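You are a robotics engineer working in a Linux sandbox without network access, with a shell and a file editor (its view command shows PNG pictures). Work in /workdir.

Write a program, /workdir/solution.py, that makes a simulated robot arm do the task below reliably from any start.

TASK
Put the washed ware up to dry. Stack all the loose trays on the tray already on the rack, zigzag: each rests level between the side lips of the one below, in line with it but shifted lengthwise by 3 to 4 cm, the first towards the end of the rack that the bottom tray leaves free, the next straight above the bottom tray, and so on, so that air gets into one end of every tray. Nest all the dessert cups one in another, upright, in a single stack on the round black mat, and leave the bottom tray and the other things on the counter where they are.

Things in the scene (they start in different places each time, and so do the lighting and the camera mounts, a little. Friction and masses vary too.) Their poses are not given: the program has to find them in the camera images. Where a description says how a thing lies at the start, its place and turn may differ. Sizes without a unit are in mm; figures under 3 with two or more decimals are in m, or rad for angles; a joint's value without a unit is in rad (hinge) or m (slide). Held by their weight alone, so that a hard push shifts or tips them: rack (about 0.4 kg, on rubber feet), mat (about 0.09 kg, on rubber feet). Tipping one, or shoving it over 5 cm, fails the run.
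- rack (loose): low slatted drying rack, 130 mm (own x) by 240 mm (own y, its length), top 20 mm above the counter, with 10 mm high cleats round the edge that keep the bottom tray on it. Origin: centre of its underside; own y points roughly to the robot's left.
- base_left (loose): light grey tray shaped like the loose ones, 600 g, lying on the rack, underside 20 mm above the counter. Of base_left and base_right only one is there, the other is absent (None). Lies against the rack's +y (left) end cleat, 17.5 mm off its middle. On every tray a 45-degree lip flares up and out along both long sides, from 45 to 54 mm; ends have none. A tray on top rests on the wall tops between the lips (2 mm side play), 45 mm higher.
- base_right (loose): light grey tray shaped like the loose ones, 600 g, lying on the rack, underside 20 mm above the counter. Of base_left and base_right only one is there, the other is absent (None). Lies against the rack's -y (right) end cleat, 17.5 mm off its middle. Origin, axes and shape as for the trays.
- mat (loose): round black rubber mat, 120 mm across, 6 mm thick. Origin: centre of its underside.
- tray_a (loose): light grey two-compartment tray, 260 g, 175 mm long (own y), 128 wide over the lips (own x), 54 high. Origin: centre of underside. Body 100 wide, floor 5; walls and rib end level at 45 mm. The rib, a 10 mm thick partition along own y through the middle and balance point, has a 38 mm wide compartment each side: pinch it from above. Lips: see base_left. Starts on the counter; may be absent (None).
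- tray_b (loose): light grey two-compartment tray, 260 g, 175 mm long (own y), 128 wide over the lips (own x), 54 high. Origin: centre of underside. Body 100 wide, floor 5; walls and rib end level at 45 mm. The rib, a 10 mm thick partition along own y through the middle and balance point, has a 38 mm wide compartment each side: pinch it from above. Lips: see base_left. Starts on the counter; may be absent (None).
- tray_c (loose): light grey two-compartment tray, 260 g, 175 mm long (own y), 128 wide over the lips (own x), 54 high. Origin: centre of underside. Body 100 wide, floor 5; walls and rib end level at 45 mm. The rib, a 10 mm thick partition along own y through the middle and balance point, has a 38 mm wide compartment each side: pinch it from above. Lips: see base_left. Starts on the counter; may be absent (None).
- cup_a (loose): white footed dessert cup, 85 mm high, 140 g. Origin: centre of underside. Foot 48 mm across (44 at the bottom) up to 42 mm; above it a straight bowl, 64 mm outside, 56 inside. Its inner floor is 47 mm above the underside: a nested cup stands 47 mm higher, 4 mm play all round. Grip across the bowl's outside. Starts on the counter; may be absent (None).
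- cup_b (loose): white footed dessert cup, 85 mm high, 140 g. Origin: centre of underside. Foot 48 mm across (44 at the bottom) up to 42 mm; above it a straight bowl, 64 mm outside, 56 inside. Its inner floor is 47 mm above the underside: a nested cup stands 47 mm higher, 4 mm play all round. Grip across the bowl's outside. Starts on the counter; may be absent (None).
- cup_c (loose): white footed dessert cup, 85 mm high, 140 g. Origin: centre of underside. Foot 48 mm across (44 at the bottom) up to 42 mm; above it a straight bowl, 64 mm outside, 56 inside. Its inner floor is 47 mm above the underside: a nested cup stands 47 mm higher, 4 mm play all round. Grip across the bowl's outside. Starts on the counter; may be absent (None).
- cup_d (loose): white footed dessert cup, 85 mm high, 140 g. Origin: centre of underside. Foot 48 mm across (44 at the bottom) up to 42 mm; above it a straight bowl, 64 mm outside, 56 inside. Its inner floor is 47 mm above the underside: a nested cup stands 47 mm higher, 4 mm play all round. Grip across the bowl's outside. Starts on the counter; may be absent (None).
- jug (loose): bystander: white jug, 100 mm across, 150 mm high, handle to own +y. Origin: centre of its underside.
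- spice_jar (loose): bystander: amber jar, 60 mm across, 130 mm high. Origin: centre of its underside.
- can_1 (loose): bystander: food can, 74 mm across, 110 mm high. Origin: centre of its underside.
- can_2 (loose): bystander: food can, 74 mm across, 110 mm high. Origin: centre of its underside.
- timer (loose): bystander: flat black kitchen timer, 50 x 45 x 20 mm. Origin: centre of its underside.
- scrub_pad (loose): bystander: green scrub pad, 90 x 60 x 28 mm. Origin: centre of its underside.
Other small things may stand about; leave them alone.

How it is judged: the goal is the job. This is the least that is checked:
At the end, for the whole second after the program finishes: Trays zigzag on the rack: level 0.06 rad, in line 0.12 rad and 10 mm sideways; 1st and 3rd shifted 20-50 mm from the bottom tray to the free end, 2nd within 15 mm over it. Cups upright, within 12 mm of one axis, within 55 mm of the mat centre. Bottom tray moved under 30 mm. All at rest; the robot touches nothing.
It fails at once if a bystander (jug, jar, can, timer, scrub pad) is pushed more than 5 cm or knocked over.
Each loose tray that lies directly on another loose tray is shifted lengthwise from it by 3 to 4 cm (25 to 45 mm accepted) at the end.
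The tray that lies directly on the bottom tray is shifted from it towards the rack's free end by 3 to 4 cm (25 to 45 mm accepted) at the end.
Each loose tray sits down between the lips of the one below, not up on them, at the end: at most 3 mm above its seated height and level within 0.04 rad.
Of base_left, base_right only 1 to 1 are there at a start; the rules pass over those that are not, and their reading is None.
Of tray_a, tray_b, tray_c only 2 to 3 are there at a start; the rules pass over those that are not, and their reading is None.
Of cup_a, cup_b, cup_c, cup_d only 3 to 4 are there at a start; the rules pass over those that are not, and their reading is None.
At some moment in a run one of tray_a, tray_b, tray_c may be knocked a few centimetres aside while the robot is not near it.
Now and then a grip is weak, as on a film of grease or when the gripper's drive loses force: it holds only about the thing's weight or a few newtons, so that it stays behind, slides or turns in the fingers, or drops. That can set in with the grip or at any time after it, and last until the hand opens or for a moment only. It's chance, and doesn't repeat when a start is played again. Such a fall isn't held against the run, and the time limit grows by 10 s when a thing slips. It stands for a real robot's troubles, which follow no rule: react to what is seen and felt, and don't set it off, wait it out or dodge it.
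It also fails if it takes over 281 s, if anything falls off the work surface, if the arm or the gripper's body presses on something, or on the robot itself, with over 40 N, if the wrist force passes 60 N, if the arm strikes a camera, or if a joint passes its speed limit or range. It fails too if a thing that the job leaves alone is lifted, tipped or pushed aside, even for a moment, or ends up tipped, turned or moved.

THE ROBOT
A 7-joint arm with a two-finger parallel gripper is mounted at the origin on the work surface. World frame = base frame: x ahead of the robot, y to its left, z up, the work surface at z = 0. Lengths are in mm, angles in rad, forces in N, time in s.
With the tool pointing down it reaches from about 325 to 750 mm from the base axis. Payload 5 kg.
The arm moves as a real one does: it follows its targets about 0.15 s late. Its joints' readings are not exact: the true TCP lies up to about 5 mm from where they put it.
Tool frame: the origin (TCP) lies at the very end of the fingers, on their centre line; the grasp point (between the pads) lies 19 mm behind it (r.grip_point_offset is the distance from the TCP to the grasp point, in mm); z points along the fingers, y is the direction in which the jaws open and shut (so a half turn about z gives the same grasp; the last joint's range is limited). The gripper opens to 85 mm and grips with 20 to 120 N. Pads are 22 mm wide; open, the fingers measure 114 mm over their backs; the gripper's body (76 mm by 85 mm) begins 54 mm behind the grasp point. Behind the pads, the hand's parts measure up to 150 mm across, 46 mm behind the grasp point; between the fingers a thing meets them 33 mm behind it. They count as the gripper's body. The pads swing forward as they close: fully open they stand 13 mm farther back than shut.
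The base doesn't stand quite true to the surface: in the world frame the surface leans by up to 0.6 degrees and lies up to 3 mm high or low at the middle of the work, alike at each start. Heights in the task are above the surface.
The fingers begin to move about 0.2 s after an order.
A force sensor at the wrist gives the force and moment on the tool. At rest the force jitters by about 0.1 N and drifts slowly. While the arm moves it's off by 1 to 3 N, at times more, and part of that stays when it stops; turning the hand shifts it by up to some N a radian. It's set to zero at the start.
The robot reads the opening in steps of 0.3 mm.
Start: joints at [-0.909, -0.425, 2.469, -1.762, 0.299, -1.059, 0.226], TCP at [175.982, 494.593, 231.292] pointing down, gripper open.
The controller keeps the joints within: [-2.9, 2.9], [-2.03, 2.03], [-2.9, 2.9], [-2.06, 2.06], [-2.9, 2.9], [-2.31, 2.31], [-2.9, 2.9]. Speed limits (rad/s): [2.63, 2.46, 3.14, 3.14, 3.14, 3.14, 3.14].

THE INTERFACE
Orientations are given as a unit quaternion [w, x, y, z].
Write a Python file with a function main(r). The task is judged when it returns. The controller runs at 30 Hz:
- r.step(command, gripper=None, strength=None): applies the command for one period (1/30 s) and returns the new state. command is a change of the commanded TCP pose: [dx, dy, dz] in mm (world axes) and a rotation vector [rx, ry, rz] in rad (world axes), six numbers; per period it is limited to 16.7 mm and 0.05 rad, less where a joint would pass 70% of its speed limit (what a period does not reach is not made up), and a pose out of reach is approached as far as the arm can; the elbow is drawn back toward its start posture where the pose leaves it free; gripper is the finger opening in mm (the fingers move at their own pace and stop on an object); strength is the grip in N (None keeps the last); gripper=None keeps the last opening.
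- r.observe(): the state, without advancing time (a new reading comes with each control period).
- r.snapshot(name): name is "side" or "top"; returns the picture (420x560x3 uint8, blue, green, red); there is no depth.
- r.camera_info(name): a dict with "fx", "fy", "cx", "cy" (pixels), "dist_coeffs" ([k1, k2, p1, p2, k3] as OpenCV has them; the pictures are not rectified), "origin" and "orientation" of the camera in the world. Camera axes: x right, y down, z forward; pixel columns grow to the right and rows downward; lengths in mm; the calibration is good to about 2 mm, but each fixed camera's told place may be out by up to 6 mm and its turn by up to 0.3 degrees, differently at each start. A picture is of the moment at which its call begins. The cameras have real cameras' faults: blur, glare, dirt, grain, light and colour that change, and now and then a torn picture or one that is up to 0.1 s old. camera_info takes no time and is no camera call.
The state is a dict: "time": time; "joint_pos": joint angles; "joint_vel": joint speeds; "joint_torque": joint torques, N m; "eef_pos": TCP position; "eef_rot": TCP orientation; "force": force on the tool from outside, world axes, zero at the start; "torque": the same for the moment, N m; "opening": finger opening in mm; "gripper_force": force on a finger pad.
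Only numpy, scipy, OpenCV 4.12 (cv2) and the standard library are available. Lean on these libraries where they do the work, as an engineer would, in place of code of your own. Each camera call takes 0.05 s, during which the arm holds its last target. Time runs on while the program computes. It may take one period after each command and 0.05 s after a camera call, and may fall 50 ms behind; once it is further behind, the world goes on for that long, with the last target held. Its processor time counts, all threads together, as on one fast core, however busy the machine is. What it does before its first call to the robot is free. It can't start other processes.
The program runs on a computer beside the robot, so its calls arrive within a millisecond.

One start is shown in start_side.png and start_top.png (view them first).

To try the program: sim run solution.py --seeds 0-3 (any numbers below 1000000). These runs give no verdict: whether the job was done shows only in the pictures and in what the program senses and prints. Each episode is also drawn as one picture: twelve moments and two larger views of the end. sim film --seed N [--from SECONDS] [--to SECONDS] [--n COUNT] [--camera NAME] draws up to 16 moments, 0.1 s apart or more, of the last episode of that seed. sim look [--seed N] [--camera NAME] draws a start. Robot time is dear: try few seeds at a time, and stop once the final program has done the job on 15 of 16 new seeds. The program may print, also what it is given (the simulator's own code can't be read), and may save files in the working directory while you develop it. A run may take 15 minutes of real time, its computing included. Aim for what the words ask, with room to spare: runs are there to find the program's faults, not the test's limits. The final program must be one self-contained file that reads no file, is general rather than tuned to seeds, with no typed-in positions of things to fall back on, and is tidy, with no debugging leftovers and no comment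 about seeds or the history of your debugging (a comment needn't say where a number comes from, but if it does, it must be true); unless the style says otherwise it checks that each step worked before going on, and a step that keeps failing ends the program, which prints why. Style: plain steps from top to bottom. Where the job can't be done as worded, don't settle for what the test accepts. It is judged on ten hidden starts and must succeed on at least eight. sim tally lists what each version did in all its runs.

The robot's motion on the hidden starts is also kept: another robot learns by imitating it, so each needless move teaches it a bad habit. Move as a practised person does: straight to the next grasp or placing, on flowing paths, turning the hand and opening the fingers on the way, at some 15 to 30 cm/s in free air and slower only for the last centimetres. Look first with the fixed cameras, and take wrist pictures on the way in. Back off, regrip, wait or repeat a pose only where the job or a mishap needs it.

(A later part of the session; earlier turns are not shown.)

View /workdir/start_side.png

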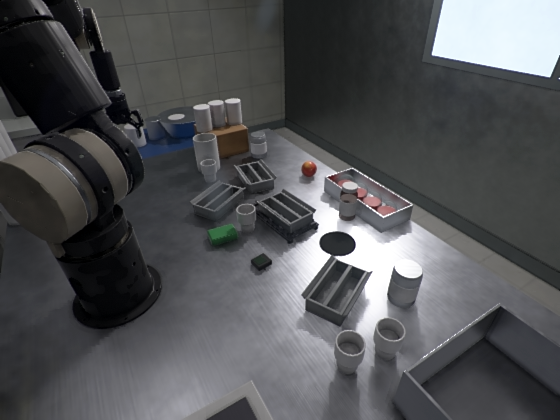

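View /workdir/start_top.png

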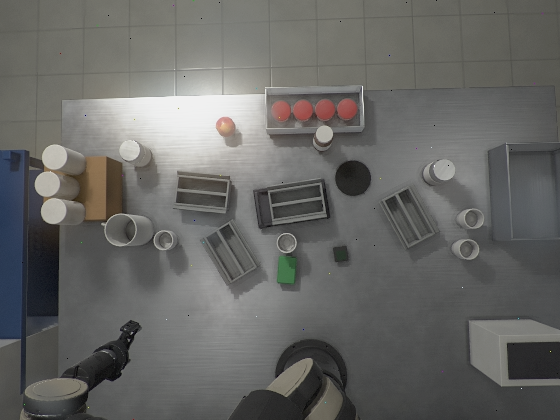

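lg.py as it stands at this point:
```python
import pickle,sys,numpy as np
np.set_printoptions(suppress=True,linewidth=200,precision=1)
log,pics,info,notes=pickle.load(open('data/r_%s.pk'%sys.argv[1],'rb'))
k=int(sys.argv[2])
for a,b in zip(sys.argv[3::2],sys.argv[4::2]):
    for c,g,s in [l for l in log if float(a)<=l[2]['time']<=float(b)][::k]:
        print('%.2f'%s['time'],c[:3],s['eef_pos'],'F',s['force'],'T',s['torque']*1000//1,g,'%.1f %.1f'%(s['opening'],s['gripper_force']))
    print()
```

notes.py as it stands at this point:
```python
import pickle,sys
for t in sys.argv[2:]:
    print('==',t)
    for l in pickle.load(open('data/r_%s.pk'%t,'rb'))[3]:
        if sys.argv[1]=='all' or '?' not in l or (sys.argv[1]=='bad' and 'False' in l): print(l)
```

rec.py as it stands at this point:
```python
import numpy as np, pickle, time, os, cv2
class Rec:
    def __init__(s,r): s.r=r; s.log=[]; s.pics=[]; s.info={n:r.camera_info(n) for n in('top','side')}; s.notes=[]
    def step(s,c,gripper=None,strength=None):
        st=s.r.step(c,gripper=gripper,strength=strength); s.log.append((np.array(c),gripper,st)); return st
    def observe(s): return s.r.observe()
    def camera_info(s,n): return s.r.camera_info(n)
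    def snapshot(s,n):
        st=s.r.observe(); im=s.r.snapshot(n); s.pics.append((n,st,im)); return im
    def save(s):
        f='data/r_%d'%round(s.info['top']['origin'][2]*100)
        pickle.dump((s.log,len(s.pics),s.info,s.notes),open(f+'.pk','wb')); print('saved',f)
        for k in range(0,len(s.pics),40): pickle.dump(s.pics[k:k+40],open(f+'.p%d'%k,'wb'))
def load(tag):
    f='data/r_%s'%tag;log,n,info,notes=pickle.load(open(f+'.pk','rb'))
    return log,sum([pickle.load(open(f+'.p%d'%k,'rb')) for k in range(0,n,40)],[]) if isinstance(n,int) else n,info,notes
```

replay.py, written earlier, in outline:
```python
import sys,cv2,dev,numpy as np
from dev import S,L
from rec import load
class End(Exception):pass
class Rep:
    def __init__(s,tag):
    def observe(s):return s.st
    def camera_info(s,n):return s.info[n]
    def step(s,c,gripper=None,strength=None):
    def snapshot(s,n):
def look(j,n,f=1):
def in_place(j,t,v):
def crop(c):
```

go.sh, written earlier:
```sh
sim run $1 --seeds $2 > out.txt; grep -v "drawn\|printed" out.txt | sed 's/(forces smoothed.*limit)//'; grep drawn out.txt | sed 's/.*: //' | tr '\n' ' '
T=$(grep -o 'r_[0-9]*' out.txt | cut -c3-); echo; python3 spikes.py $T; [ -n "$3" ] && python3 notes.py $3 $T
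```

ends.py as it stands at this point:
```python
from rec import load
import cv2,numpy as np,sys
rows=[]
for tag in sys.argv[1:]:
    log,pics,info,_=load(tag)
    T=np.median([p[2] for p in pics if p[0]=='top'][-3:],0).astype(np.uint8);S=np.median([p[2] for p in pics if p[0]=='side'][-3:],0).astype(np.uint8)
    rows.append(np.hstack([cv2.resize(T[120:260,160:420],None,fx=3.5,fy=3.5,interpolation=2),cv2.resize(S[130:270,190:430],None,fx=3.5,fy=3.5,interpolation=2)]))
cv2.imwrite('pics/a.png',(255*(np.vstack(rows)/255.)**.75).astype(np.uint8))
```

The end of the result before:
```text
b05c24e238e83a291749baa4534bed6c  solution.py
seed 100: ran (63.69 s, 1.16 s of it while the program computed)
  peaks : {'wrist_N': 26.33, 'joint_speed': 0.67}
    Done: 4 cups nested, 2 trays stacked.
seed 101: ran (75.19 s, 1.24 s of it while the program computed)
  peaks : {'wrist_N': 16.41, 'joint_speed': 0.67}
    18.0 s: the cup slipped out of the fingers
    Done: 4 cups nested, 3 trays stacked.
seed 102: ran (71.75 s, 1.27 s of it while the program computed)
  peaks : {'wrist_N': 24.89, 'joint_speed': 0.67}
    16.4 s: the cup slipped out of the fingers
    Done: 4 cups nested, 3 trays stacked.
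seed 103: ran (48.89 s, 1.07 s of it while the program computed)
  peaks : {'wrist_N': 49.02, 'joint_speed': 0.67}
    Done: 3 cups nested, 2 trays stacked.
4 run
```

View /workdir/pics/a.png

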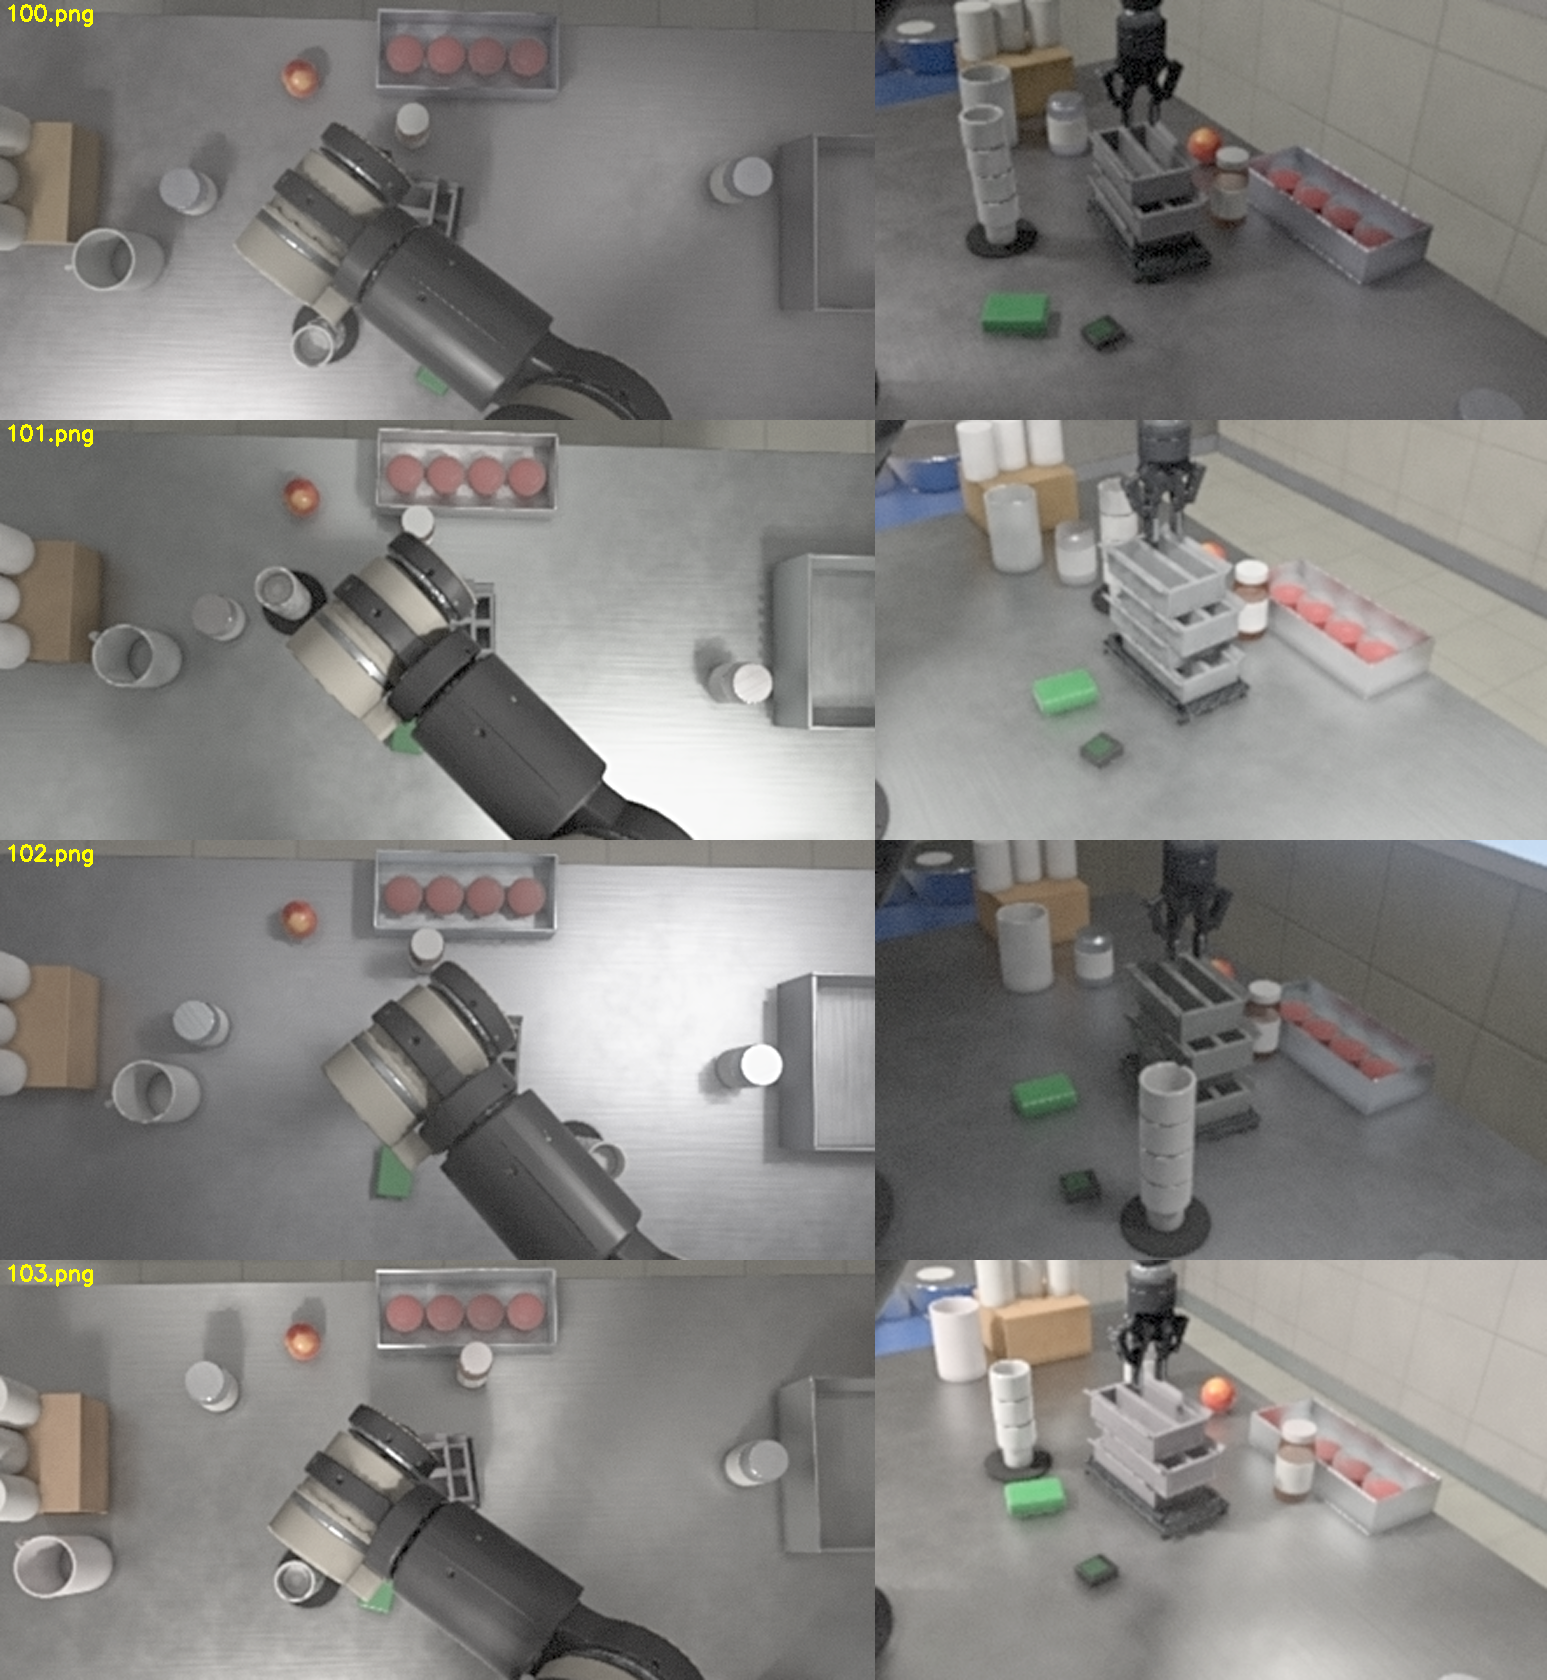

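```bash
cd /workdir && rm -f data/r_*.p[0-9]*; bash go.sh dev.py 103 x | grep -v "lower None\|REACH"
```

```text
seed 103: ran (72.6 s, 2.2 s of it while the program computed)
  peaks : {'wrist_N': 48.13, 'joint_speed': 0.67}
    33.5 s: the tray slipped out of the fingers
    58.4 s: the tray slipped out of the fingers
    Done: 3 cups nested, 2 trays stacked.
    AUDIT (0 0.0 0.000 s0.00 v0.00) (38 -2.6 0.028 s0.99 v0.24) (2 -1.9 0.004 s0.98 v1.00) cups [-0.7 -2.2  6.2] [-0.5 -1.3 53.8] [ -0.1  -1.2 100.9] [-0.3  0.8  0. ] 0.87
    saved data/r_136419
1 run
/workdir/pics/film_108_103.png 
136419: 7.7:23N/1.00(v3) 12.9:25N/0.78(v3) 16.8:16N/0.47(v3) 20.1:50N/1.10(v8) 24.1:21N/0.59(v3) 28.3:19N/0.26(v4) 32.5:9N/0.26(v3) 36.5:6N/0.25(v1) 40.5:8N/0.96(v5) 49.5:9N/1.34(v2) 52.6:21N/0.53(v7) 57.4:9N/0.39(v2) 61.3:10N/0.90(v1) 65.6:23N/0.31(v4) 
136419 33.1 z53 op 9.408 8.232 [19.4 19.4 19.4 19.4  0.   0.   0.   0.   0.   0.   0.   0.   0.   0.   0.   0. ] [-3.2 -2.6 -2.5 -2.5  0.3 -0.8 -0.1  0.8  0.9 -0.3 -0.   0.4]
136419 57.9 z54 op 9.408 8.232 [19.4 19.5 19.4 19.4  0.   0.   0.   0.   0.   0.   0.   0.   0.   0.   0.   0. ] [-3.1 -3.6 -3.1 -2.7 -1.9 -0.9 -0.1 -0.5  0.4 -0.   0.2  0.5]
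== 136419
7.7 took shift -0.57 grip [  0.6   0.  -45. ] 62.03 corr [0.5 0.6 0. ]
11.3 see_grip [  0.5   0.  -45. ] 0.00
12.9 lower [-3.9 -0.5 19.2] [-0.1 -0.1  0.2]
16.8 took shift -0.52 grip [ -0.3   0.  -45.4] 62.33 corr [-0.5  1.   0.2]
18.5 see_grip [  0.4   0.  -45.2] 0.00
20.1 lower [-2.2 -0.4 28.4] [-0.3  0.   1.9]
24.1 LOSE tray [621.3 317.7   1.6]
24.1 ADOPT True tray [632.1 281.    1.6] [2.43, 0.0, 0.0] 0.99
24.1 took shift 0.42 grip [  0.5   0.  -44.8] 62.33 corr [-0.2  1.1 -0.2]
26.2 see_grip [  2.1   0.1 -44.2] 0.00
28.3 lower [-1.   0.1 16.5] [0.2 0.2 0.9]
32.5 took shift -0.49 grip [ -0.4  -0.  -18.1] 9.70 corr [-1.2  1.  -0.8]
33.1 LOSE tray [632.2 281.    1.6]
33.5 SEARCH
33.5 ADOPT True tray [630.1 280.7   1.6] [2.44, 0.0, 0.0] 0.93
36.5 took shift -0.17 grip [  0.2   0.  -17.9] 9.70 corr [-1.2  1.1 -0.7]
39.2 see_grip [  0.2   0.  -17.9] 0.00
40.8 lower [1.5 0.6 2.9] [0.4 0.2 1.3]
41.2 LOSE tray [566.8  62.1  67.3]
41.2 SEARCH
44.5 ADOPT True tray [561.2  76.4  67.2] [1.66, 0.0, 0.0] 0.93
49.7 took shift -1.82 grip [ -0.5   0.4 -17.4] 9.70 corr [-3.7  2.1 -1.6]
50.5 see_grip [ -0.3   0.5 -17.1] 6.00
52.9 lower [-1.6  0.9  8.8] [0.1 0.  0.1]
57.4 took shift -1.65 grip [ -0.9   0.2 -17. ] 9.70 corr [-4.4  6.3 -2.4]
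57.9 LOSE tray [ 482.7 -173.2    1.6]
58.4 SEARCH
58.4 ADOPT True tray [ 481.1 -170.     1.7] [0.1, 0.0, 0.0] 0.86
61.3 took shift 0.24 grip [ -0.2  -0.  -18.1] 9.70 corr [-4.5  6.3 -2.4]
63.7 see_grip [  1.3   0.2 -17.9] 0.00
65.8 lower [-2.5  0.4 12.5] [ 0.1  0.  -0.9]
```

```bash
cd /workdir && python3 lg.py 136419 1 19.5 20.5 | cut -c1-125; python3 lg.py 136419 2 39.0 41.3 | cut -c1-125; python3 notes.py all 136419 | awk '$1>36 && $1<58'; sim film --seed 103 --from 39.5 --to 43 --n 8 --camera side
```

```bash
cd /workdir && python3 - <<'E'
from rec import load
import cv2,numpy as np,solution as S
log,pics,info,_=load('136419');out=[];last={}
for n,s,im in pics:
    t=s['time']
    if (t<1 or 36<t<54 or t>70) and t-last.get(n,-9)>.6:
        last[n]=t;v=S.View(n,info[n],[im],np.zeros(6),None,[]);u=v.project(np.array([565,80,90.]))
        c=cv2.resize(cv2.getRectSubPix(im,(110,90),tuple(u)),None,fx=3.5,fy=3.5,interpolation=2);cv2.putText(c,'%.1f'%t,(2,14),0,.5,(0,255,255));out.append((n,c))
out=[c for n,c in sorted(out,key=lambda o:o[0])];out+=[out[0]*0]*(-len(out)%5)
cv2.imwrite('pics/a.png',np.vstack([np.hstack(out[i:i+5]) for i in range(0,len(out),5)]))
E
```

View /workdir/pics/a.png

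```text
19.52 [ 0.1 -0.  -0.5] [394.6 264.8 105.7] F [-0.5 -0.5 -1.4] T [-19.  -5. -14.] 0 62.3 22.2
19.56 [ 0.1 -0.  -0.4] [394.7 264.8 104.7] F [-0.8 -0.3 -1.4] T [-17.  20. -18.] 0 62.3 22.2
19.59 [ 0.1 -0.  -0.4] [394.8 264.8 104. ] F [-0.6 -0.3 -0.9] T [ -9.  15. -17.] 0 62.3 22.2
19.62 [ 0.1 -0.  -0.3] [395.  264.7 103.4] F [-0.3 -0.4 -1.8] T [ 0. 12. -9.] 0 62.3 22.2
19.66 [ 0.1 -0.  -0.3] [395.3 264.7 103. ] F [-0.7 -0.2 -1.3] T [ 1. 13.  0.] 0 62.3 22.2
19.69 [ 0.1 -0.  -0.3] [395.6 264.6 102.7] F [-0.4 -0.3 -1.8] T [ 5. 13. -1.] 0 62.3 22.2
19.73 [ 0.1 -0.  -0.2] [395.9 264.5 102.5] F [-0.   0.  -1.6] T [  8.  13. -12.] 0 62.3 22.2
19.76 [ 0.1 -0.  -0.2] [396.2 264.4 102.3] F [-0.2 -0.4 -1.7] T [  4.  12. -19.] 0 62.3 22.2
19.79 [ 0.   0.  -0.2] [396.4 264.4 102.2] F [-0.1 -0.5 -1.4] T [-2.  5. -8.] 0 62.3 22.2
19.82 [ 0.   0.  -0.2] [396.6 264.4 102. ] F [-0.  -0.4 -1.6] T [ 6. 14. -9.] 0 62.3 22.2
19.86 [ 0.   0.  -0.2] [396.7 264.4 101.8] F [-0.1 -0.4 -1.2] T [  0.  15. -14.] 0 62.3 22.2
19.89 [ 0.   0.  -0.2] [396.8 264.4 101.6] F [-0.2 -0.3 -1.2] T [  0.   8. -15.] 0 62.3 22.2
19.93 [ 0.   0.  -0.2] [396.8 264.4 101.3] F [-0.2 -0.2 -1.3] T [ 2. 14. -8.] 0 62.3 22.2
19.96 [ 0.   0.  -0.1] [396.7 264.4 101. ] F [-0.1 -0.5 -1.7] T [  2.  15. -13.] 0 62.3 22.2
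19.99 [ 0.   0.  -0.1] [396.7 264.4 100.7] F [-0.1 -0.2 -1.4] T [-10.  22.  -5.] 0 62.3 22.2
20.02 [ 0.   0.  -0.1] [396.6 264.4 100.4] F [-0.3 -0.3 -1.3] T [  1.   8. -12.] 0 62.3 22.2
20.06 [ 0.   0.  -0.1] [396.5 264.5 100.2] F [-0.4 -0.4 -1.5] T [-1. 14. -7.] 0 62.3 22.2
20.09 [ 0.   0.  -0.1] [396.5 264.5  99.9] F [-0.1  0.5  7.5] T [235. -75.  -3.] 0 62.3 22.9
20.12 [-0.4  0.  -0.4] [396.5 264.5  99.8] F [-2.3 -0.8 27.1] T [-91. 250. -33.] 0 62.3 24.4
20.16 [ 0. -0. -0.] [396.6 264.5  99.7] F [-3.4 -0.9 36.8] T [-65. 428. -41.] 85 62.3 25.2
20.24 [ 0. -0. -0.] [396.7 264.5  99.7] F [-5.3 -1.6 47.3] T [-296.  826.  -42.] 85 62.3 26.2
20.27 [ 0. -0. -0.] [396.7 264.5  99.7] F [-6.  -1.7 49.3] T [-321.  929.  -37.] 85 62.3 26.4
20.31 [ 0. -0. -0.] [396.7 264.5  99.6] F [-5.9 -2.2 48. ] T [-487.  988.  -22.] 85 62.3 26.4
20.34 [ 0. -0. -0.] [396.5 264.4  99.5] F [-1.7 -1.1 -1.4] T [-74. 121.  -4.] 85 63.8 0.0
20.38 [ 0. -0. -0.] [396.5 264.5  99.4] F [-0.3  0.   0.2] T [25. 20. -3.] 85 68.2 0.0
20.41 [ 0. -0. -0.] [396.5 264.6  99.3] F [-0.2 -0.2  0. ] T [ 8.  1. -6.] 85 72.6 0.0
20.44 [ 0. -0. -0.] [396.4 264.5  99.2] F [ 0.  -0.4 -0.3] T [-7.  2. -9.] 85 77.0 0.0
20.48 [ 0. -0. -0.] [396.4 264.5  99.1] F [-0.2 -0.6 -0.1] T [-7. -3. -4.] 85 81.4 0.0

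39.01 [-0.5 -1.8 -2. ] [573.4  74.5 137.1] F [ 0.3 -0.  -3.1] T [-48.   4.  11.] 0 9.7 21.2
39.08 [-0.3 -1.  -2.5] [571.7  68.4 135.3] F [-0.3  0.2 -1.9] T [-46.  16.   5.] 0 9.7 21.2
39.14 [-0.3 -0.4 -2.6] [571.   63.8 132.3] F [-0.2 -0.2 -2.2] T [-80.   0.   7.] 0 9.7 21.2
39.21 [-0.2 -0.1 -2.2] [570.3  61.  128.1] F [ 0.4 -0.1 -2.4] T [-50.  -9.  20.] 0 9.7 21.2
39.33 [-0.1  0.1 -1.9] [568.6  59.  119.5] F [ 0.3  0.1 -3.6] T [-69.   1.   3.] 0 9.7 21.2
39.39 [-0.1  0.1 -1.8] [567.8  59.8 115.5] F [ 0.   0.8 -2.7] T [-46.   2.   3.] 0 9.7 21.2
39.46 [-0.   0.  -1.8] [567.5  61.4 111.7] F [-0.3  0.3 -2. ] T [ 1. -9. 16.] 0 9.7 21.2
39.52 [-0.  -0.1 -1.6] [567.1  62.2 107.6] F [-0.4  0.1 -3.2] T [-14.   7.   9.] 0 9.7 21.2
39.59 [ 0.  -0.1 -1.3] [566.7  62.4 103.6] F [-0.2 -0.3 -2.8] T [-24.  -1.   0.] 0 9.7 21.2
39.66 [ 0.  -0.1 -1. ] [566.4  62.3 100.1] F [ 0.1  0.2 -3.3] T [-33.  -6.  -6.] 0 9.7 21.2
39.73 [ 0.  -0.1 -0.8] [566.3  62.2  97.2] F [ 0.   0.  -2.8] T [-19. -19.   7.] 0 9.7 21.2
39.79 [ 0.1 -0.1 -0.6] [566.3  62.1  94.9] F [ 0.3 -0.1 -2.6] T [-20. -11.   2.] 0 9.7 21.2
39.86 [ 0.  -0.1 -0.5] [566.3  61.9  93. ] F [ 0.1  0.2 -3.2] T [-22.  -8.  -6.] 0 9.7 21.2
39.92 [ 0.  -0.1 -0.4] [566.5  61.5  91.7] F [-0.1  0.1 -2.5] T [-21.  -5.  10.] 0 9.7 21.2
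39.99 [ 0.  -0.  -0.3] [566.7  61.1  90.7] F [-0.1  0.4 -3. ] T [-27. -11.  15.] 0 9.7 21.2
40.06 [ 0.  -0.  -0.2] [567.   60.7  90.1] F [ 0.1  0.1 -2.8] T [-28. -10.   7.] 0 9.7 21.2
40.12 [ 0.   0.  -0.2] [567.   60.5  89.5] F [ 0.5  0.4 -2. ] T [-36. -92.  22.] 0 9.7 21.3
40.19 [ 0.   0.  -0.2] [567.   60.6  89. ] F [ 1.1  0.3 -1.6] T [ -60. -143.   45.] 0 9.7 21.3
40.26 [ 0.   0.  -0.1] [567.   60.6  88.6] F [ 0.8  0.2 -1.8] T [ -72. -139.   55.] 0 9.7 21.3
40.33 [ 0.   0.  -0.1] [567.1  60.7  88.3] F [ 0.9  0.2 -1.9] T [ -53. -139.   51.] 0 9.7 21.3
40.39 [ 0.   0.  -0.1] [567.1  60.9  87.9] F [ 1.   0.2 -2. ] T [ -56. -141.   48.] 0 9.7 21.3
40.46 [ 0.  -0.  -0.1] [567.1  60.9  87.5] F [ 2.1  0.2 -0.6] T [ -82. -245.   63.] 0 9.7 21.5
40.52 [-0.  -0.  -0.1] [567.2  61.   87.3] F [2.6 0.5 0.6] T [ -88. -357.   83.] 0 9.7 21.7
40.59 [-0.  -0.  -0.1] [567.4  61.   87.1] F [3.7 0.4 1.8] T [ -93. -496.   94.] 0 9.7 21.8
40.66 [-0.  -0.  -0.1] [567.4  61.   87. ] F [4.2 0.4 3.1] T [ -76. -620.   93.] 0 9.7 22.0
40.73 [-0.  -0.  -0.1] [567.5  61.   86.8] F [4.9 0.4 3.8] T [ -42. -738.   96.] 0 9.7 22.2
40.79 [0.4 0.1 0.6] [567.6  61.   86.6] F [5.8 0.9 4.8] T [ -50. -880.  153.] 0 9.7 22.3
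40.91 [ 0.  0. -0.] [567.7  61.   86.5] F [5.  0.9 2.6] T [-104. -803.  151.] 33 9.7 22.0
40.98 [ 0.  0. -0.] [567.6  61.   86.6] F [4.6 0.4 1.1] T [-144. -790.  160.] 33 9.7 21.8
41.04 [ 0.  0. -0.] [567.2  61.1  86.5] F [ 2.3  0.8 -2.9] T [ 116. -507.  -23.] 33 15.6 1.5
41.11 [ 0.  0. -0.] [566.9  61.   86.2] F [-0.1  0.1 -0.3] T [-11.  12.   3.] 33 25.6 0.0
41.17 [ 0.  0. -0.] [567.   60.9  86.1] F [ 0.   0.2 -0.3] T [-7. -2.  3.] 33 32.6 0.0

36.5    ? top tray [ 481.4 -172.7    1.6] True [ 0.  -0.2  0. ] 0.94 0.83
36.5    ? top cup [396.4 264.2 100.4] True [0.1 0.2 0. ] 0.88 0.74
36.5 took shift -0.17 grip [  0.2   0.  -17.9] 9.70 corr [-1.2  1.1 -0.7]
39.2 see_grip [  0.2   0.  -17.9] 0.00
40.8 lower [1.5 0.6 2.9] [0.4 0.2 1.3]
41.2    ? top tray [ 481.3 -172.8    1.6] True [ 1.  -1.4  0. ] 0.98 0.38
41.2    ? top tray [566.8  62.1  67.3] None [0. 0. 0.] 0.00 0.00
41.2    ? side tray [566.8  62.1  67.3] False [-2.5 10.5 -0. ] 0.61 0.70
41.2    ? side tray [566.8  62.1  67.3] False [-2.3 10.6  0. ] 0.59 0.70
41.2 LOSE tray [566.8  62.1  67.3]
41.2    ? top cup [396.3 264.2 100.4] True [0.1 0.2 0. ] 0.86 1.00
41.2 SEARCH
44.5 ADOPT True tray [561.2  76.4  67.2] [1.66, 0.0, 0.0] 0.93
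44.5    ? top tray [ 481.3 -172.8    1.6] True [ 0.3 -0.2  0. ] 0.96 1.00
44.5    ? top tray [561.2  76.4  67.2] True [-0.   0.2  0. ] 0.98 1.00
44.5    ? top cup [396.3 264.2 100.4] True [ 0.2 -0.1  0. ] 0.87 1.00
44.5 REACH tray [561.2  76.5  67.2] [1.66, 0.0, 0.0]
47.6    ? side tray [561.2  76.5  67.2] True [0.1 1.7 0. ] 0.92 1.00
49.2 lower None [-0.4  0.1  3.5]
49.7    ? top tray [ 481.3 -172.8    1.6] True [ 0.6 -0.5  0. ] 0.97 0.52
49.7    ? top cup [396.3 264.2 100.4] True [0.1 0.2 0. ] 0.86 1.00
49.7 took shift -1.82 grip [ -0.5   0.4 -17.4] 9.70 corr [-3.7  2.1 -1.6]
50.5 see_grip [ -0.3   0.5 -17.1] 6.00
52.9 lower [-1.6  0.9  8.8] [0.1 0.  0.1]
53.3    ? top tray [ 482.7 -173.2    1.6] True [ 0.7 -1.1  0. ] 0.97 0.42
53.3    ? top tray [567.4  61.4  66.8] None [0. 0. 0.] 0.00 0.00
53.3    ? side tray [567.4  61.4  66.8] True [-0.7 -1.   0. ] 0.86 0.70
53.3    ? top cup [397.3 262.7 100.3] True [-0.3  0.8  0. ] 0.86 1.00
53.3 REACH tray [ 482.7 -173.2    1.6] [0.1, 0.0, 0.0]
55.4    ? side tray [ 482.7 -173.2    1.6] True [-0.4  0.9  0. ] 0.87 0.99
56.9 lower None [-0.5  0.3  4.1]
57.4    ? top tray [567.   60.8  66.7] True [-1.2 -2.1  0. ] 0.99 1.00
57.4    ? top cup [397.3 262.7 100.3] True [-0.4  0.4  0. ] 0.86 1.00
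57.4 took shift -1.65 grip [ -0.9   0.2 -17. ] 9.70 corr [-4.4  6.3 -2.4]
57.9 LOSE tray [ 482.7 -173.2    1.6]
picture: /workdir/pics/part_15_103.png
```

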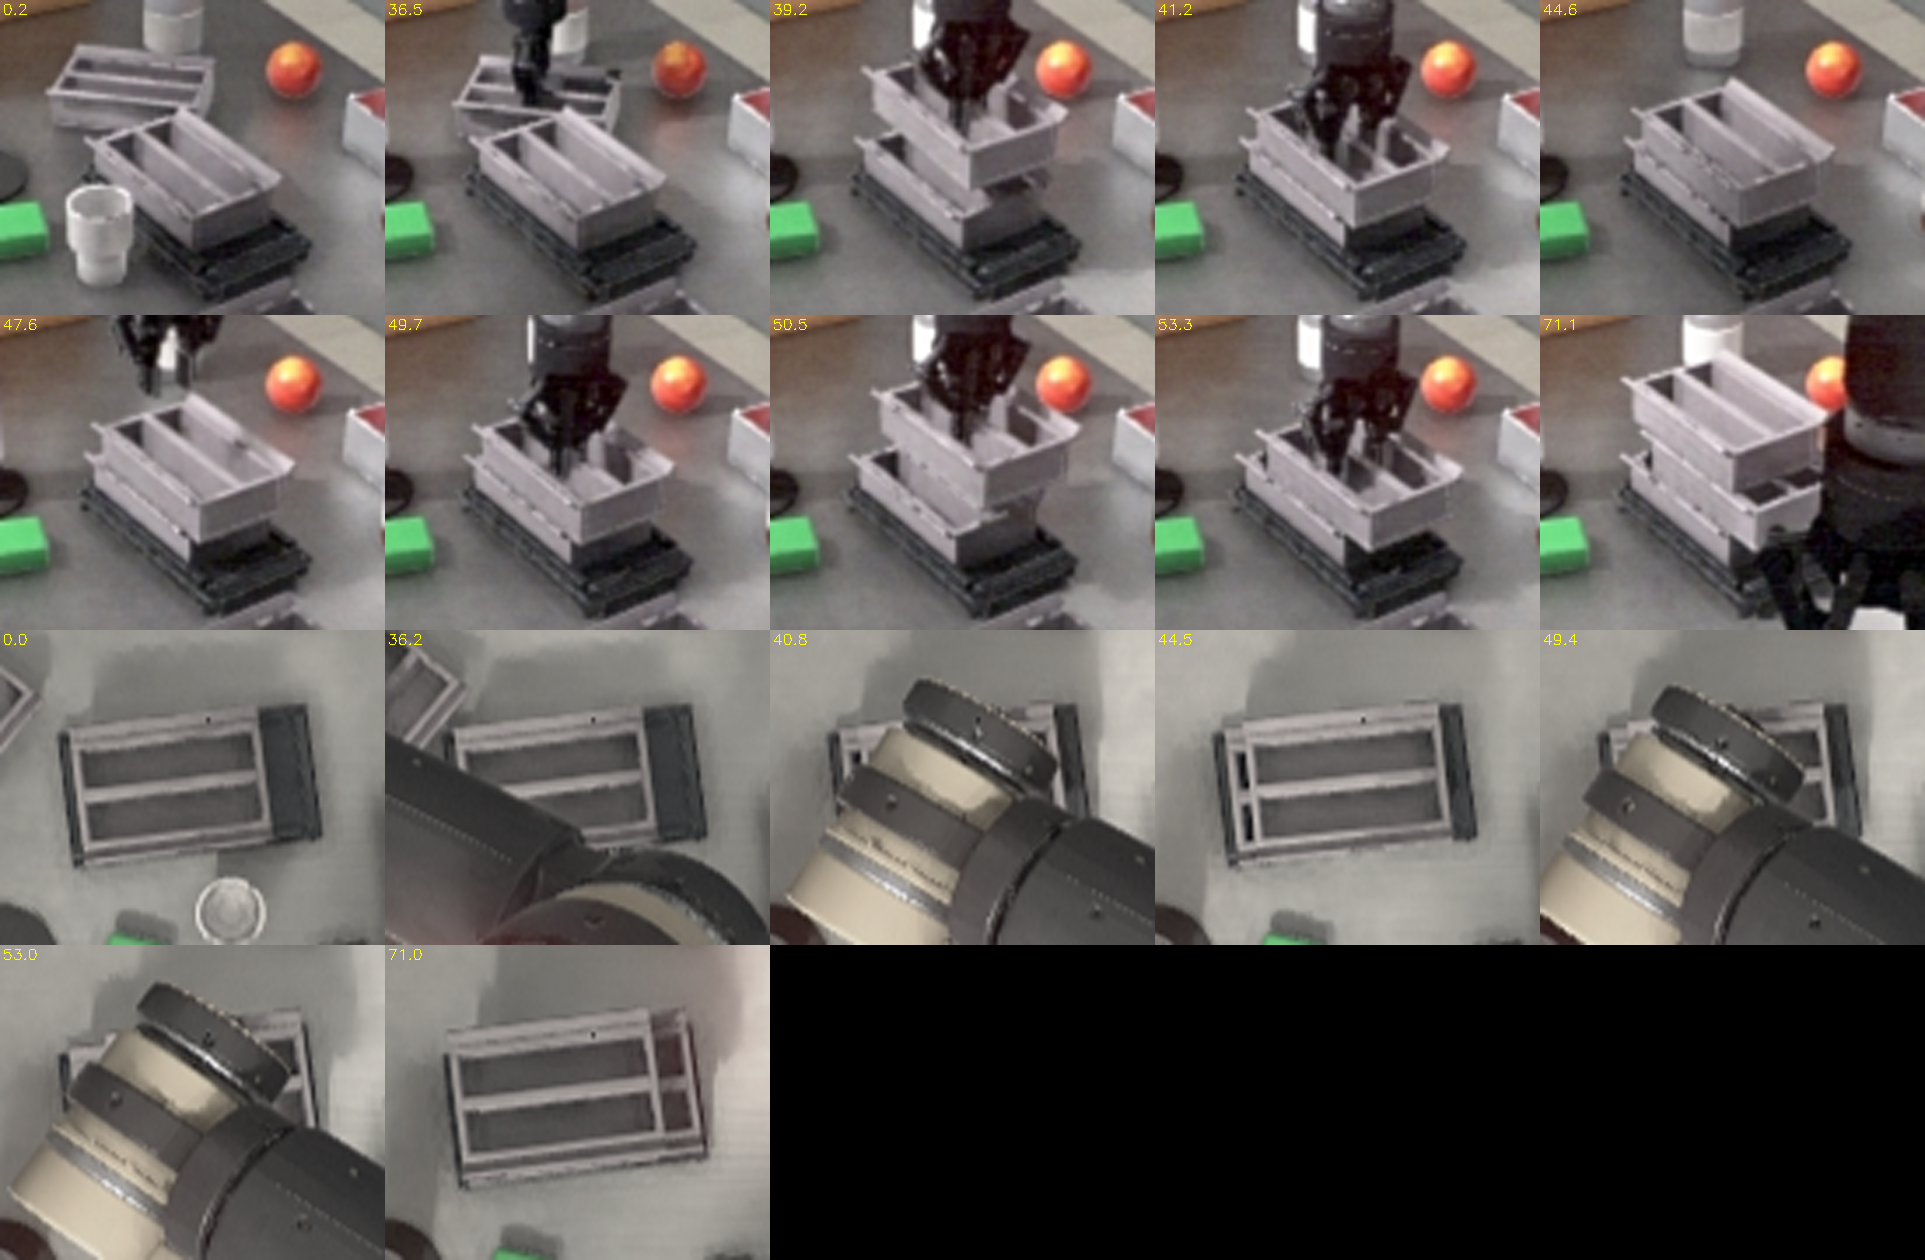

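```bash
cd /workdir && python3 notes.py all 136419 | awk '$1>23 && $1<37' | grep -v "? .* cup"; cat > t7.py <<'E'
from replay import *
import replay
replay.tag='136419';cs=[];fn=S.Job.find_nearby;ft=S.fit
def f(j,t,top,side):
    old=S.replace(t);o=fn(j,t,top,side)
    for v in(top,side):
        print(j.arm.state['time'],v.name,[(c.pos.round(),round(c.score,2),round(c.shown,2)) for c in S.find_level_trays(v)])
        s=S.fit_level(v,t,8,30);print('  wide',s.pos-t.pos,s.score,s.shown);cs.append(('',j.arm.state['time'],S.replace(t),v,o,s))
    return o
S.Job.find_nearby=f
tk=S.Job.see_grip
def g(j,v):
    t=j.held
    if t.kind=='tray':s=S.fit([v],t,[(t.axes[:,0],25),(S.UP,5)]);print('grip wide',j.arm.state['time'],s.pos-t.pos,s.score)
    tk(j,v)
S.Job.see_grip=g
sv=S.Calibration.solve;prev=[np.zeros(7)]
def solve(c):
    sv(c)
    if np.abs(c['joints']-prev[0]).max()>.0008:print('joints',J[0].arm.state['time'] if J[0] else 0,c['joints']*1000,c['top'],c['side'])
    prev[0]=c['joints'].copy()
J=dev.J;S.Calibration.solve=solve
try:S.main(Rep('136419'))
except End:pass
sheet(cs)
E
OMP_NUM_THREADS=1 python3 t7.py
```

View /workdir/pics/a.png

```text
23.6 lower None [-0.5 -0.1  3.4]
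24.1    ? top tray [621.3 317.7   1.6] False [12.  -2.6  0. ] 0.44 1.00
24.1    ? side tray [621.3 317.7   1.6] None [ -0.9 -13.4   0. ] 0.39 0.42
24.1    ? top tray [621.3 317.7   1.6] False [12.  -2.6  0. ] 0.44 1.00
24.1    ? top tray [ 481.4 -172.9    1.6] True [ 0.3 -0.2  0. ] 0.96 1.00
24.1 LOSE tray [621.3 317.7   1.6]
24.1 ADOPT True tray [632.1 281.    1.6] [2.43, 0.0, 0.0] 0.99
24.1 took shift 0.42 grip [  0.5   0.  -44.8] 62.33 corr [-0.2  1.1 -0.2]
26.2 see_grip [  2.1   0.1 -44.2] 0.00
28.3 lower [-1.   0.1 16.5] [0.2 0.2 0.9]
28.7    ? top tray [ 481.9 -173.     1.6] True [ 0.6 -0.2  0. ] 0.95 1.00
28.7    ? top tray [632.1 281.    1.6] True [ 0.5 -0.5  0. ] 0.93 1.00
28.7 REACH tray [632.2 281.    1.6] [2.43, 0.0, 0.0]
30.5    ? side tray [632.2 281.    1.6] True [1.1 1.3 0. ] 0.93 0.98
32.0 lower None [-0.6  0.1  2.9]
32.5    ? top tray [ 481.6 -172.7    1.6] True [ 0.  -0.2  0. ] 0.94 0.88
32.5 took shift -0.49 grip [ -0.4  -0.  -18.1] 9.70 corr [-1.2  1.  -0.8]
33.1 LOSE tray [632.2 281.    1.6]
33.5 SEARCH
33.5 ADOPT True tray [630.1 280.7   1.6] [2.44, 0.0, 0.0] 0.93
33.5 REACH tray [630.1 280.7   1.6] [2.44, 0.0, 0.0]
34.4    ? side tray [630.1 280.7   1.6] True [0. 0. 0.] 0.93 0.98
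35.9 lower None [-0.5  0.1  3.2]
36.5    ? top tray [ 481.4 -172.7    1.6] True [ 0.  -0.2  0. ] 0.94 0.83
36.5 took shift -0.17 grip [  0.2   0.  -17.9] 9.70 corr [-1.2  1.1 -0.7]
24.1417 top [(array([632., 281.,   2.]), np.float32(0.99), np.float64(0.97)), (array([ 482., -173.,    2.]), np.float32(0.96), 1.0)]
  wide [0. 0. 0.] 0.9881411 1.0
24.1417 side [(array([ 481., -173.,    2.]), np.float32(0.92), np.float64(0.86))]
  wide [0.6 0.7 0. ] 0.95867205 0.5151515151515151
joints 26.175 [ 0.4  0.8  1.2 -2.  -0.7  0.3 -0. ] [ 2.   1.1 -1.8  1.6 -2.   1.9] [-1.8 -0.6  4.   3.2  0.7 -0.7]
33.5 s: the tray slipped out of the fingers
33.5417 top [(array([ 483., -173.,    2.]), np.float32(0.87), np.float64(0.61))]
  wide [0. 0. 0.] 0.0 0.0
33.5417 side [(array([ 482., -174.,    2.]), np.float32(0.92), np.float64(0.86)), (array([630., 281.,   2.]), np.float32(0.93), np.float64(0.97))]
  wide [0. 0. 0.] 0.93215793 0.9772727272727273
grip wide 39.2083 [-1.5 22.  -5.8] 0.79507434
joints 39.2083 [ 4.4  2.1  2.3 -6.4  3.4 -0.   0. ] [ 1.8  1.4 -1.6  1.8 -1.8  0.6] [-4.2  0.3  3.6  3.2 -0.4 -1.9]
diverged at 45.55
```

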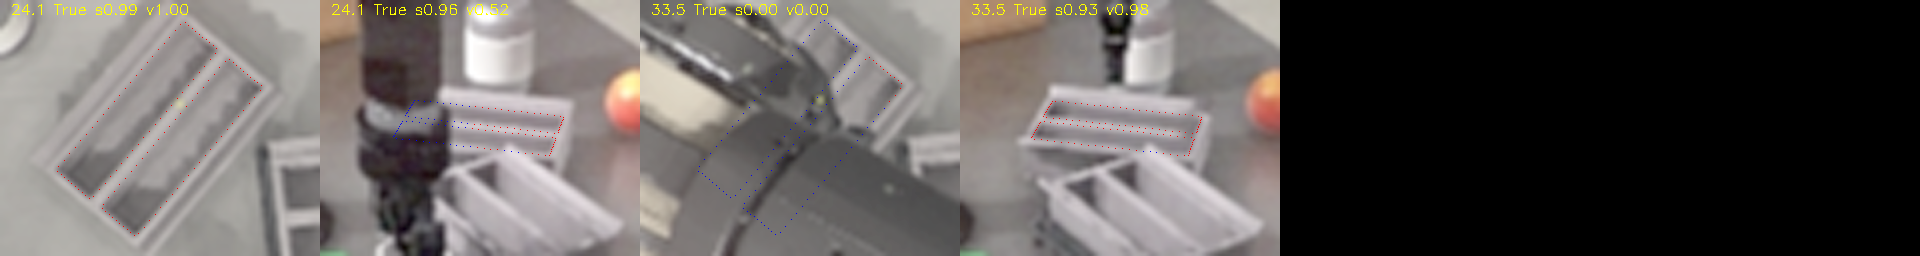

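```bash
cd /workdir && python3 lg.py 136419 2 35.9 39.1 | cut -c1-125; sim film --seed 103 --from 36.4 --to 39.2 --n 12 --camera side
```

```text
35.91 [ 0.  -0.  -0.6] [630.8 279.9  24.5] F [-0.5 -0.5 -0.1] T [ -9.  18. -22.] 33 32.9 0.0
35.98 [ 0.  -0.  -0.4] [630.8 279.9  22.7] F [-0.1 -0.1 -0.4] T [  7.  19. -15.] 33 32.9 0.0
36.04 [ 0.  -0.  -0.1] [630.9 279.9  21.4] F [-0.2 -0.  -0.3] T [  8.  18. -10.] 33 32.9 0.0
36.11 [ 0. -0.  0.] [631.  279.8  20.7] F [-0.4  0.2 -0.3] T [  4.  14. -12.] 0 32.9 0.0
36.17 [ 0. -0.  0.] [631.2 279.9  20.4] F [-0.3 -0.2 -0.5] T [ -4.  20. -12.] 0 32.9 0.0
36.29 [ 0. -0.  0.] [631.3 279.8  20.3] F [-0.5 -0.  -0.4] T [ -1.  14. -16.] 0 27.0 0.0
36.36 [ 0. -0.  0.] [631.3 279.8  20.2] F [-0.4 -0.3 -0.2] T [ -6.  23. -19.] 0 17.3 0.0
36.42 [ 0. -0.  0.] [631.4 279.8  20.3] F [ 0.1 -0.7  2.9] T [  84. -171.  -28.] 0 9.7 21.9
36.54 [-0.  -0.   0.3] [631.4 279.8  20.2] F [-1.7 -0.4  4.9] T [185. 109. -13.] 0 9.7 22.2
36.61 [-0. -0.  1.] [631.4 279.7  20.3] F [-0.5  0.6  1.3] T [232. -80. -38.] 0 9.7 21.8
36.67 [-0.  -0.   2.3] [631.3 279.9  20.4] F [-0.5 -0.3 -3.3] T [ -7.  23. -18.] 0 9.7 21.2
36.74 [ 0.  -0.   3.7] [630.5 279.7  21.3] F [-0.6  0.1 -4. ] T [ 21.  25. -16.] 0 9.7 21.2
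36.81 [ 0.1 -0.   5.1] [629.5 279.5  24.3] F [-1.1 -0.  -4. ] T [ 10.  27. -18.] 0 9.7 21.2
36.88 [ 0.1 -0.2  6.4] [629.2 280.   30.7] F [-1.1 -0.  -4.5] T [19. 34. -6.] 0 9.7 21.2
36.94 [-0.2 -0.8  7.5] [629.4 280.4  40.4] F [-0.6  0.4 -4.5] T [37. 16. -4.] 0 9.7 21.2
37.01 [-0.5 -1.7  7.9] [629.9 280.1  53.3] F [-0.4  0.5 -3.3] T [ 33.  16. -23.] 0 9.7 21.2
37.08 [-0.8 -2.6  7.2] [630.2 278.9  68.6] F [-1.   0.4 -2.9] T [ 27.  33. -23.] 0 9.7 21.2
37.14 [-0.9 -3.1  5.4] [630.5 276.6  85.1] F [-0.7  0.8 -1.6] T [ 52.   7. -19.] 0 9.7 21.2
37.21 [-1.  -3.4  3.4] [630.1 272.7 100.9] F [-0.2 -0.4 -0.8] T [ 62.  28. -21.] 0 9.7 21.2
37.27 [-1.1 -3.6  1.8] [629.2 267.2 114.1] F [ 0.1  1.1 -1.6] T [ 41.  29. -12.] 0 9.7 21.2
37.34 [-1.1 -3.7  0.8] [628.1 260.3 123.6] F [-0.2  1.5 -2.5] T [ 29.  28. -13.] 0 9.7 21.2
37.41 [-1.1 -3.7  0.4] [626.5 252.6 128.9] F [-0.1  1.  -2.6] T [ 20.  28. -11.] 0 9.7 21.2
37.48 [-1.1 -3.7  0.2] [624.3 244.5 131.1] F [-0.7  0.4 -2. ] T [ 13.  30. -15.] 0 9.7 21.2
37.54 [-1.1 -3.7  0.2] [621.4 236.2 131.3] F [-0.3 -1.1 -2.8] T [-22.  47. -15.] 0 9.7 21.2
37.61 [-1.1 -3.7  0.2] [618.7 228.7 131. ] F [-0.6 -0.7 -2.7] T [-2. 34. -6.] 0 9.7 21.2
37.67 [-1.1 -3.7  0.2] [616.1 221.4 130.6] F [ 0.2 -0.  -3.2] T [11. 25. -5.] 0 9.7 21.2
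37.74 [-1.1 -3.7  0.2] [613.6 214.2 130.7] F [-0.3 -0.2 -2.8] T [-14.  28.  -2.] 0 9.7 21.2
37.81 [-1.1 -3.7  0.2] [611.3 206.9 131. ] F [ 0.1  0.5 -3. ] T [ 0. 40. -8.] 0 9.7 21.2
37.88 [-1.1 -3.7  0.2] [609.1 199.6 131.5] F [ 0.3 -0.2 -2.2] T [-3. 27.  1.] 0 9.7 21.2
37.94 [-1.1 -3.7  0.2] [607.  192.2 132.1] F [-0.   0.4 -2.6] T [ -6.  36. -10.] 0 9.7 21.2
38.01 [-1.1 -3.7  0.2] [604.9 184.8 132.5] F [-0.1  0.2 -3.2] T [ 1. 26.  1.] 0 9.7 21.2
38.08 [-1.1 -3.7  0.2] [602.8 177.4 132.9] F [ 0.8 -0.3 -3.2] T [-7. 25.  0.] 0 9.7 21.2
38.14 [-1.1 -3.7  0.2] [600.8 169.9 133.3] F [-0.2 -0.3 -4.6] T [-13.  27.  -6.] 0 9.7 21.2
38.21 [-1.1 -3.7  0.2] [598.7 162.5 133.7] F [-0.7  0.6 -2.8] T [-4. 25.  2.] 0 9.7 21.2
38.27 [-1.1 -3.7  0.2] [596.8 155.1 134.1] F [ 0.3  0.4 -2.2] T [-24.   1.  -4.] 0 9.7 21.2
38.34 [-1.1 -3.7  0.2] [594.7 147.6 134.5] F [-0.4 -0.5 -3.9] T [-12.  22.  -6.] 0 9.7 21.2
38.41 [-1.1 -3.7  0.2] [592.4 140.2 134.9] F [-0.3  0.3 -3. ] T [-13.  18.  -3.] 0 9.7 21.2
38.48 [-1.1 -3.7  0.2] [590.3 132.9 135.3] F [ 0.6  0.3 -2.8] T [-13.  16.   7.] 0 9.7 21.2
38.54 [-1.1 -3.7  0.2] [588.1 125.5 135.7] F [ 0.6 -0.3 -3.5] T [-23.   8.  -2.] 0 9.7 21.2
38.61 [-1.1 -3.7  0.2] [586.  118.1 136.1] F [ 0.2 -0.7 -3.1] T [-13.  16.   8.] 0 9.7 21.2
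38.67 [-1.1 -3.7  0.2] [583.8 110.8 136.5] F [-0.4  0.3 -3. ] T [-26.   7.  -2.] 0 9.7 21.2
38.74 [-1.1 -3.7  0.2] [581.6 103.4 136.9] F [ 0.3 -0.1 -2.1] T [-23.   7.   7.] 0 9.7 21.2
38.81 [-1.1 -3.6  0. ] [579.5  96.  137.2] F [-0.4  1.2 -2.1] T [-3. 21. 16.] 0 9.7 21.2
38.88 [-1.  -3.3 -0.4] [577.3  88.7 137.6] F [-0.4  0.6 -1.8] T [-20.  12.   6.] 0 9.7 21.2
38.94 [-0.8 -2.7 -1.2] [575.3  81.4 137.7] F [-0.3 -0.  -2.8] T [-20.   7.  14.] 0 9.7 21.2
39.01 [-0.5 -1.8 -2. ] [573.4  74.5 137.1] F [ 0.3 -0.  -3.1] T [-48.   4.  11.] 0 9.7 21.2
39.08 [-0.3 -1.  -2.5] [571.7  68.4 135.3] F [-0.3  0.2 -1.9] T [-46.  16.   5.] 0 9.7 21.2

picture: /workdir/pics/part_16_103.png
```

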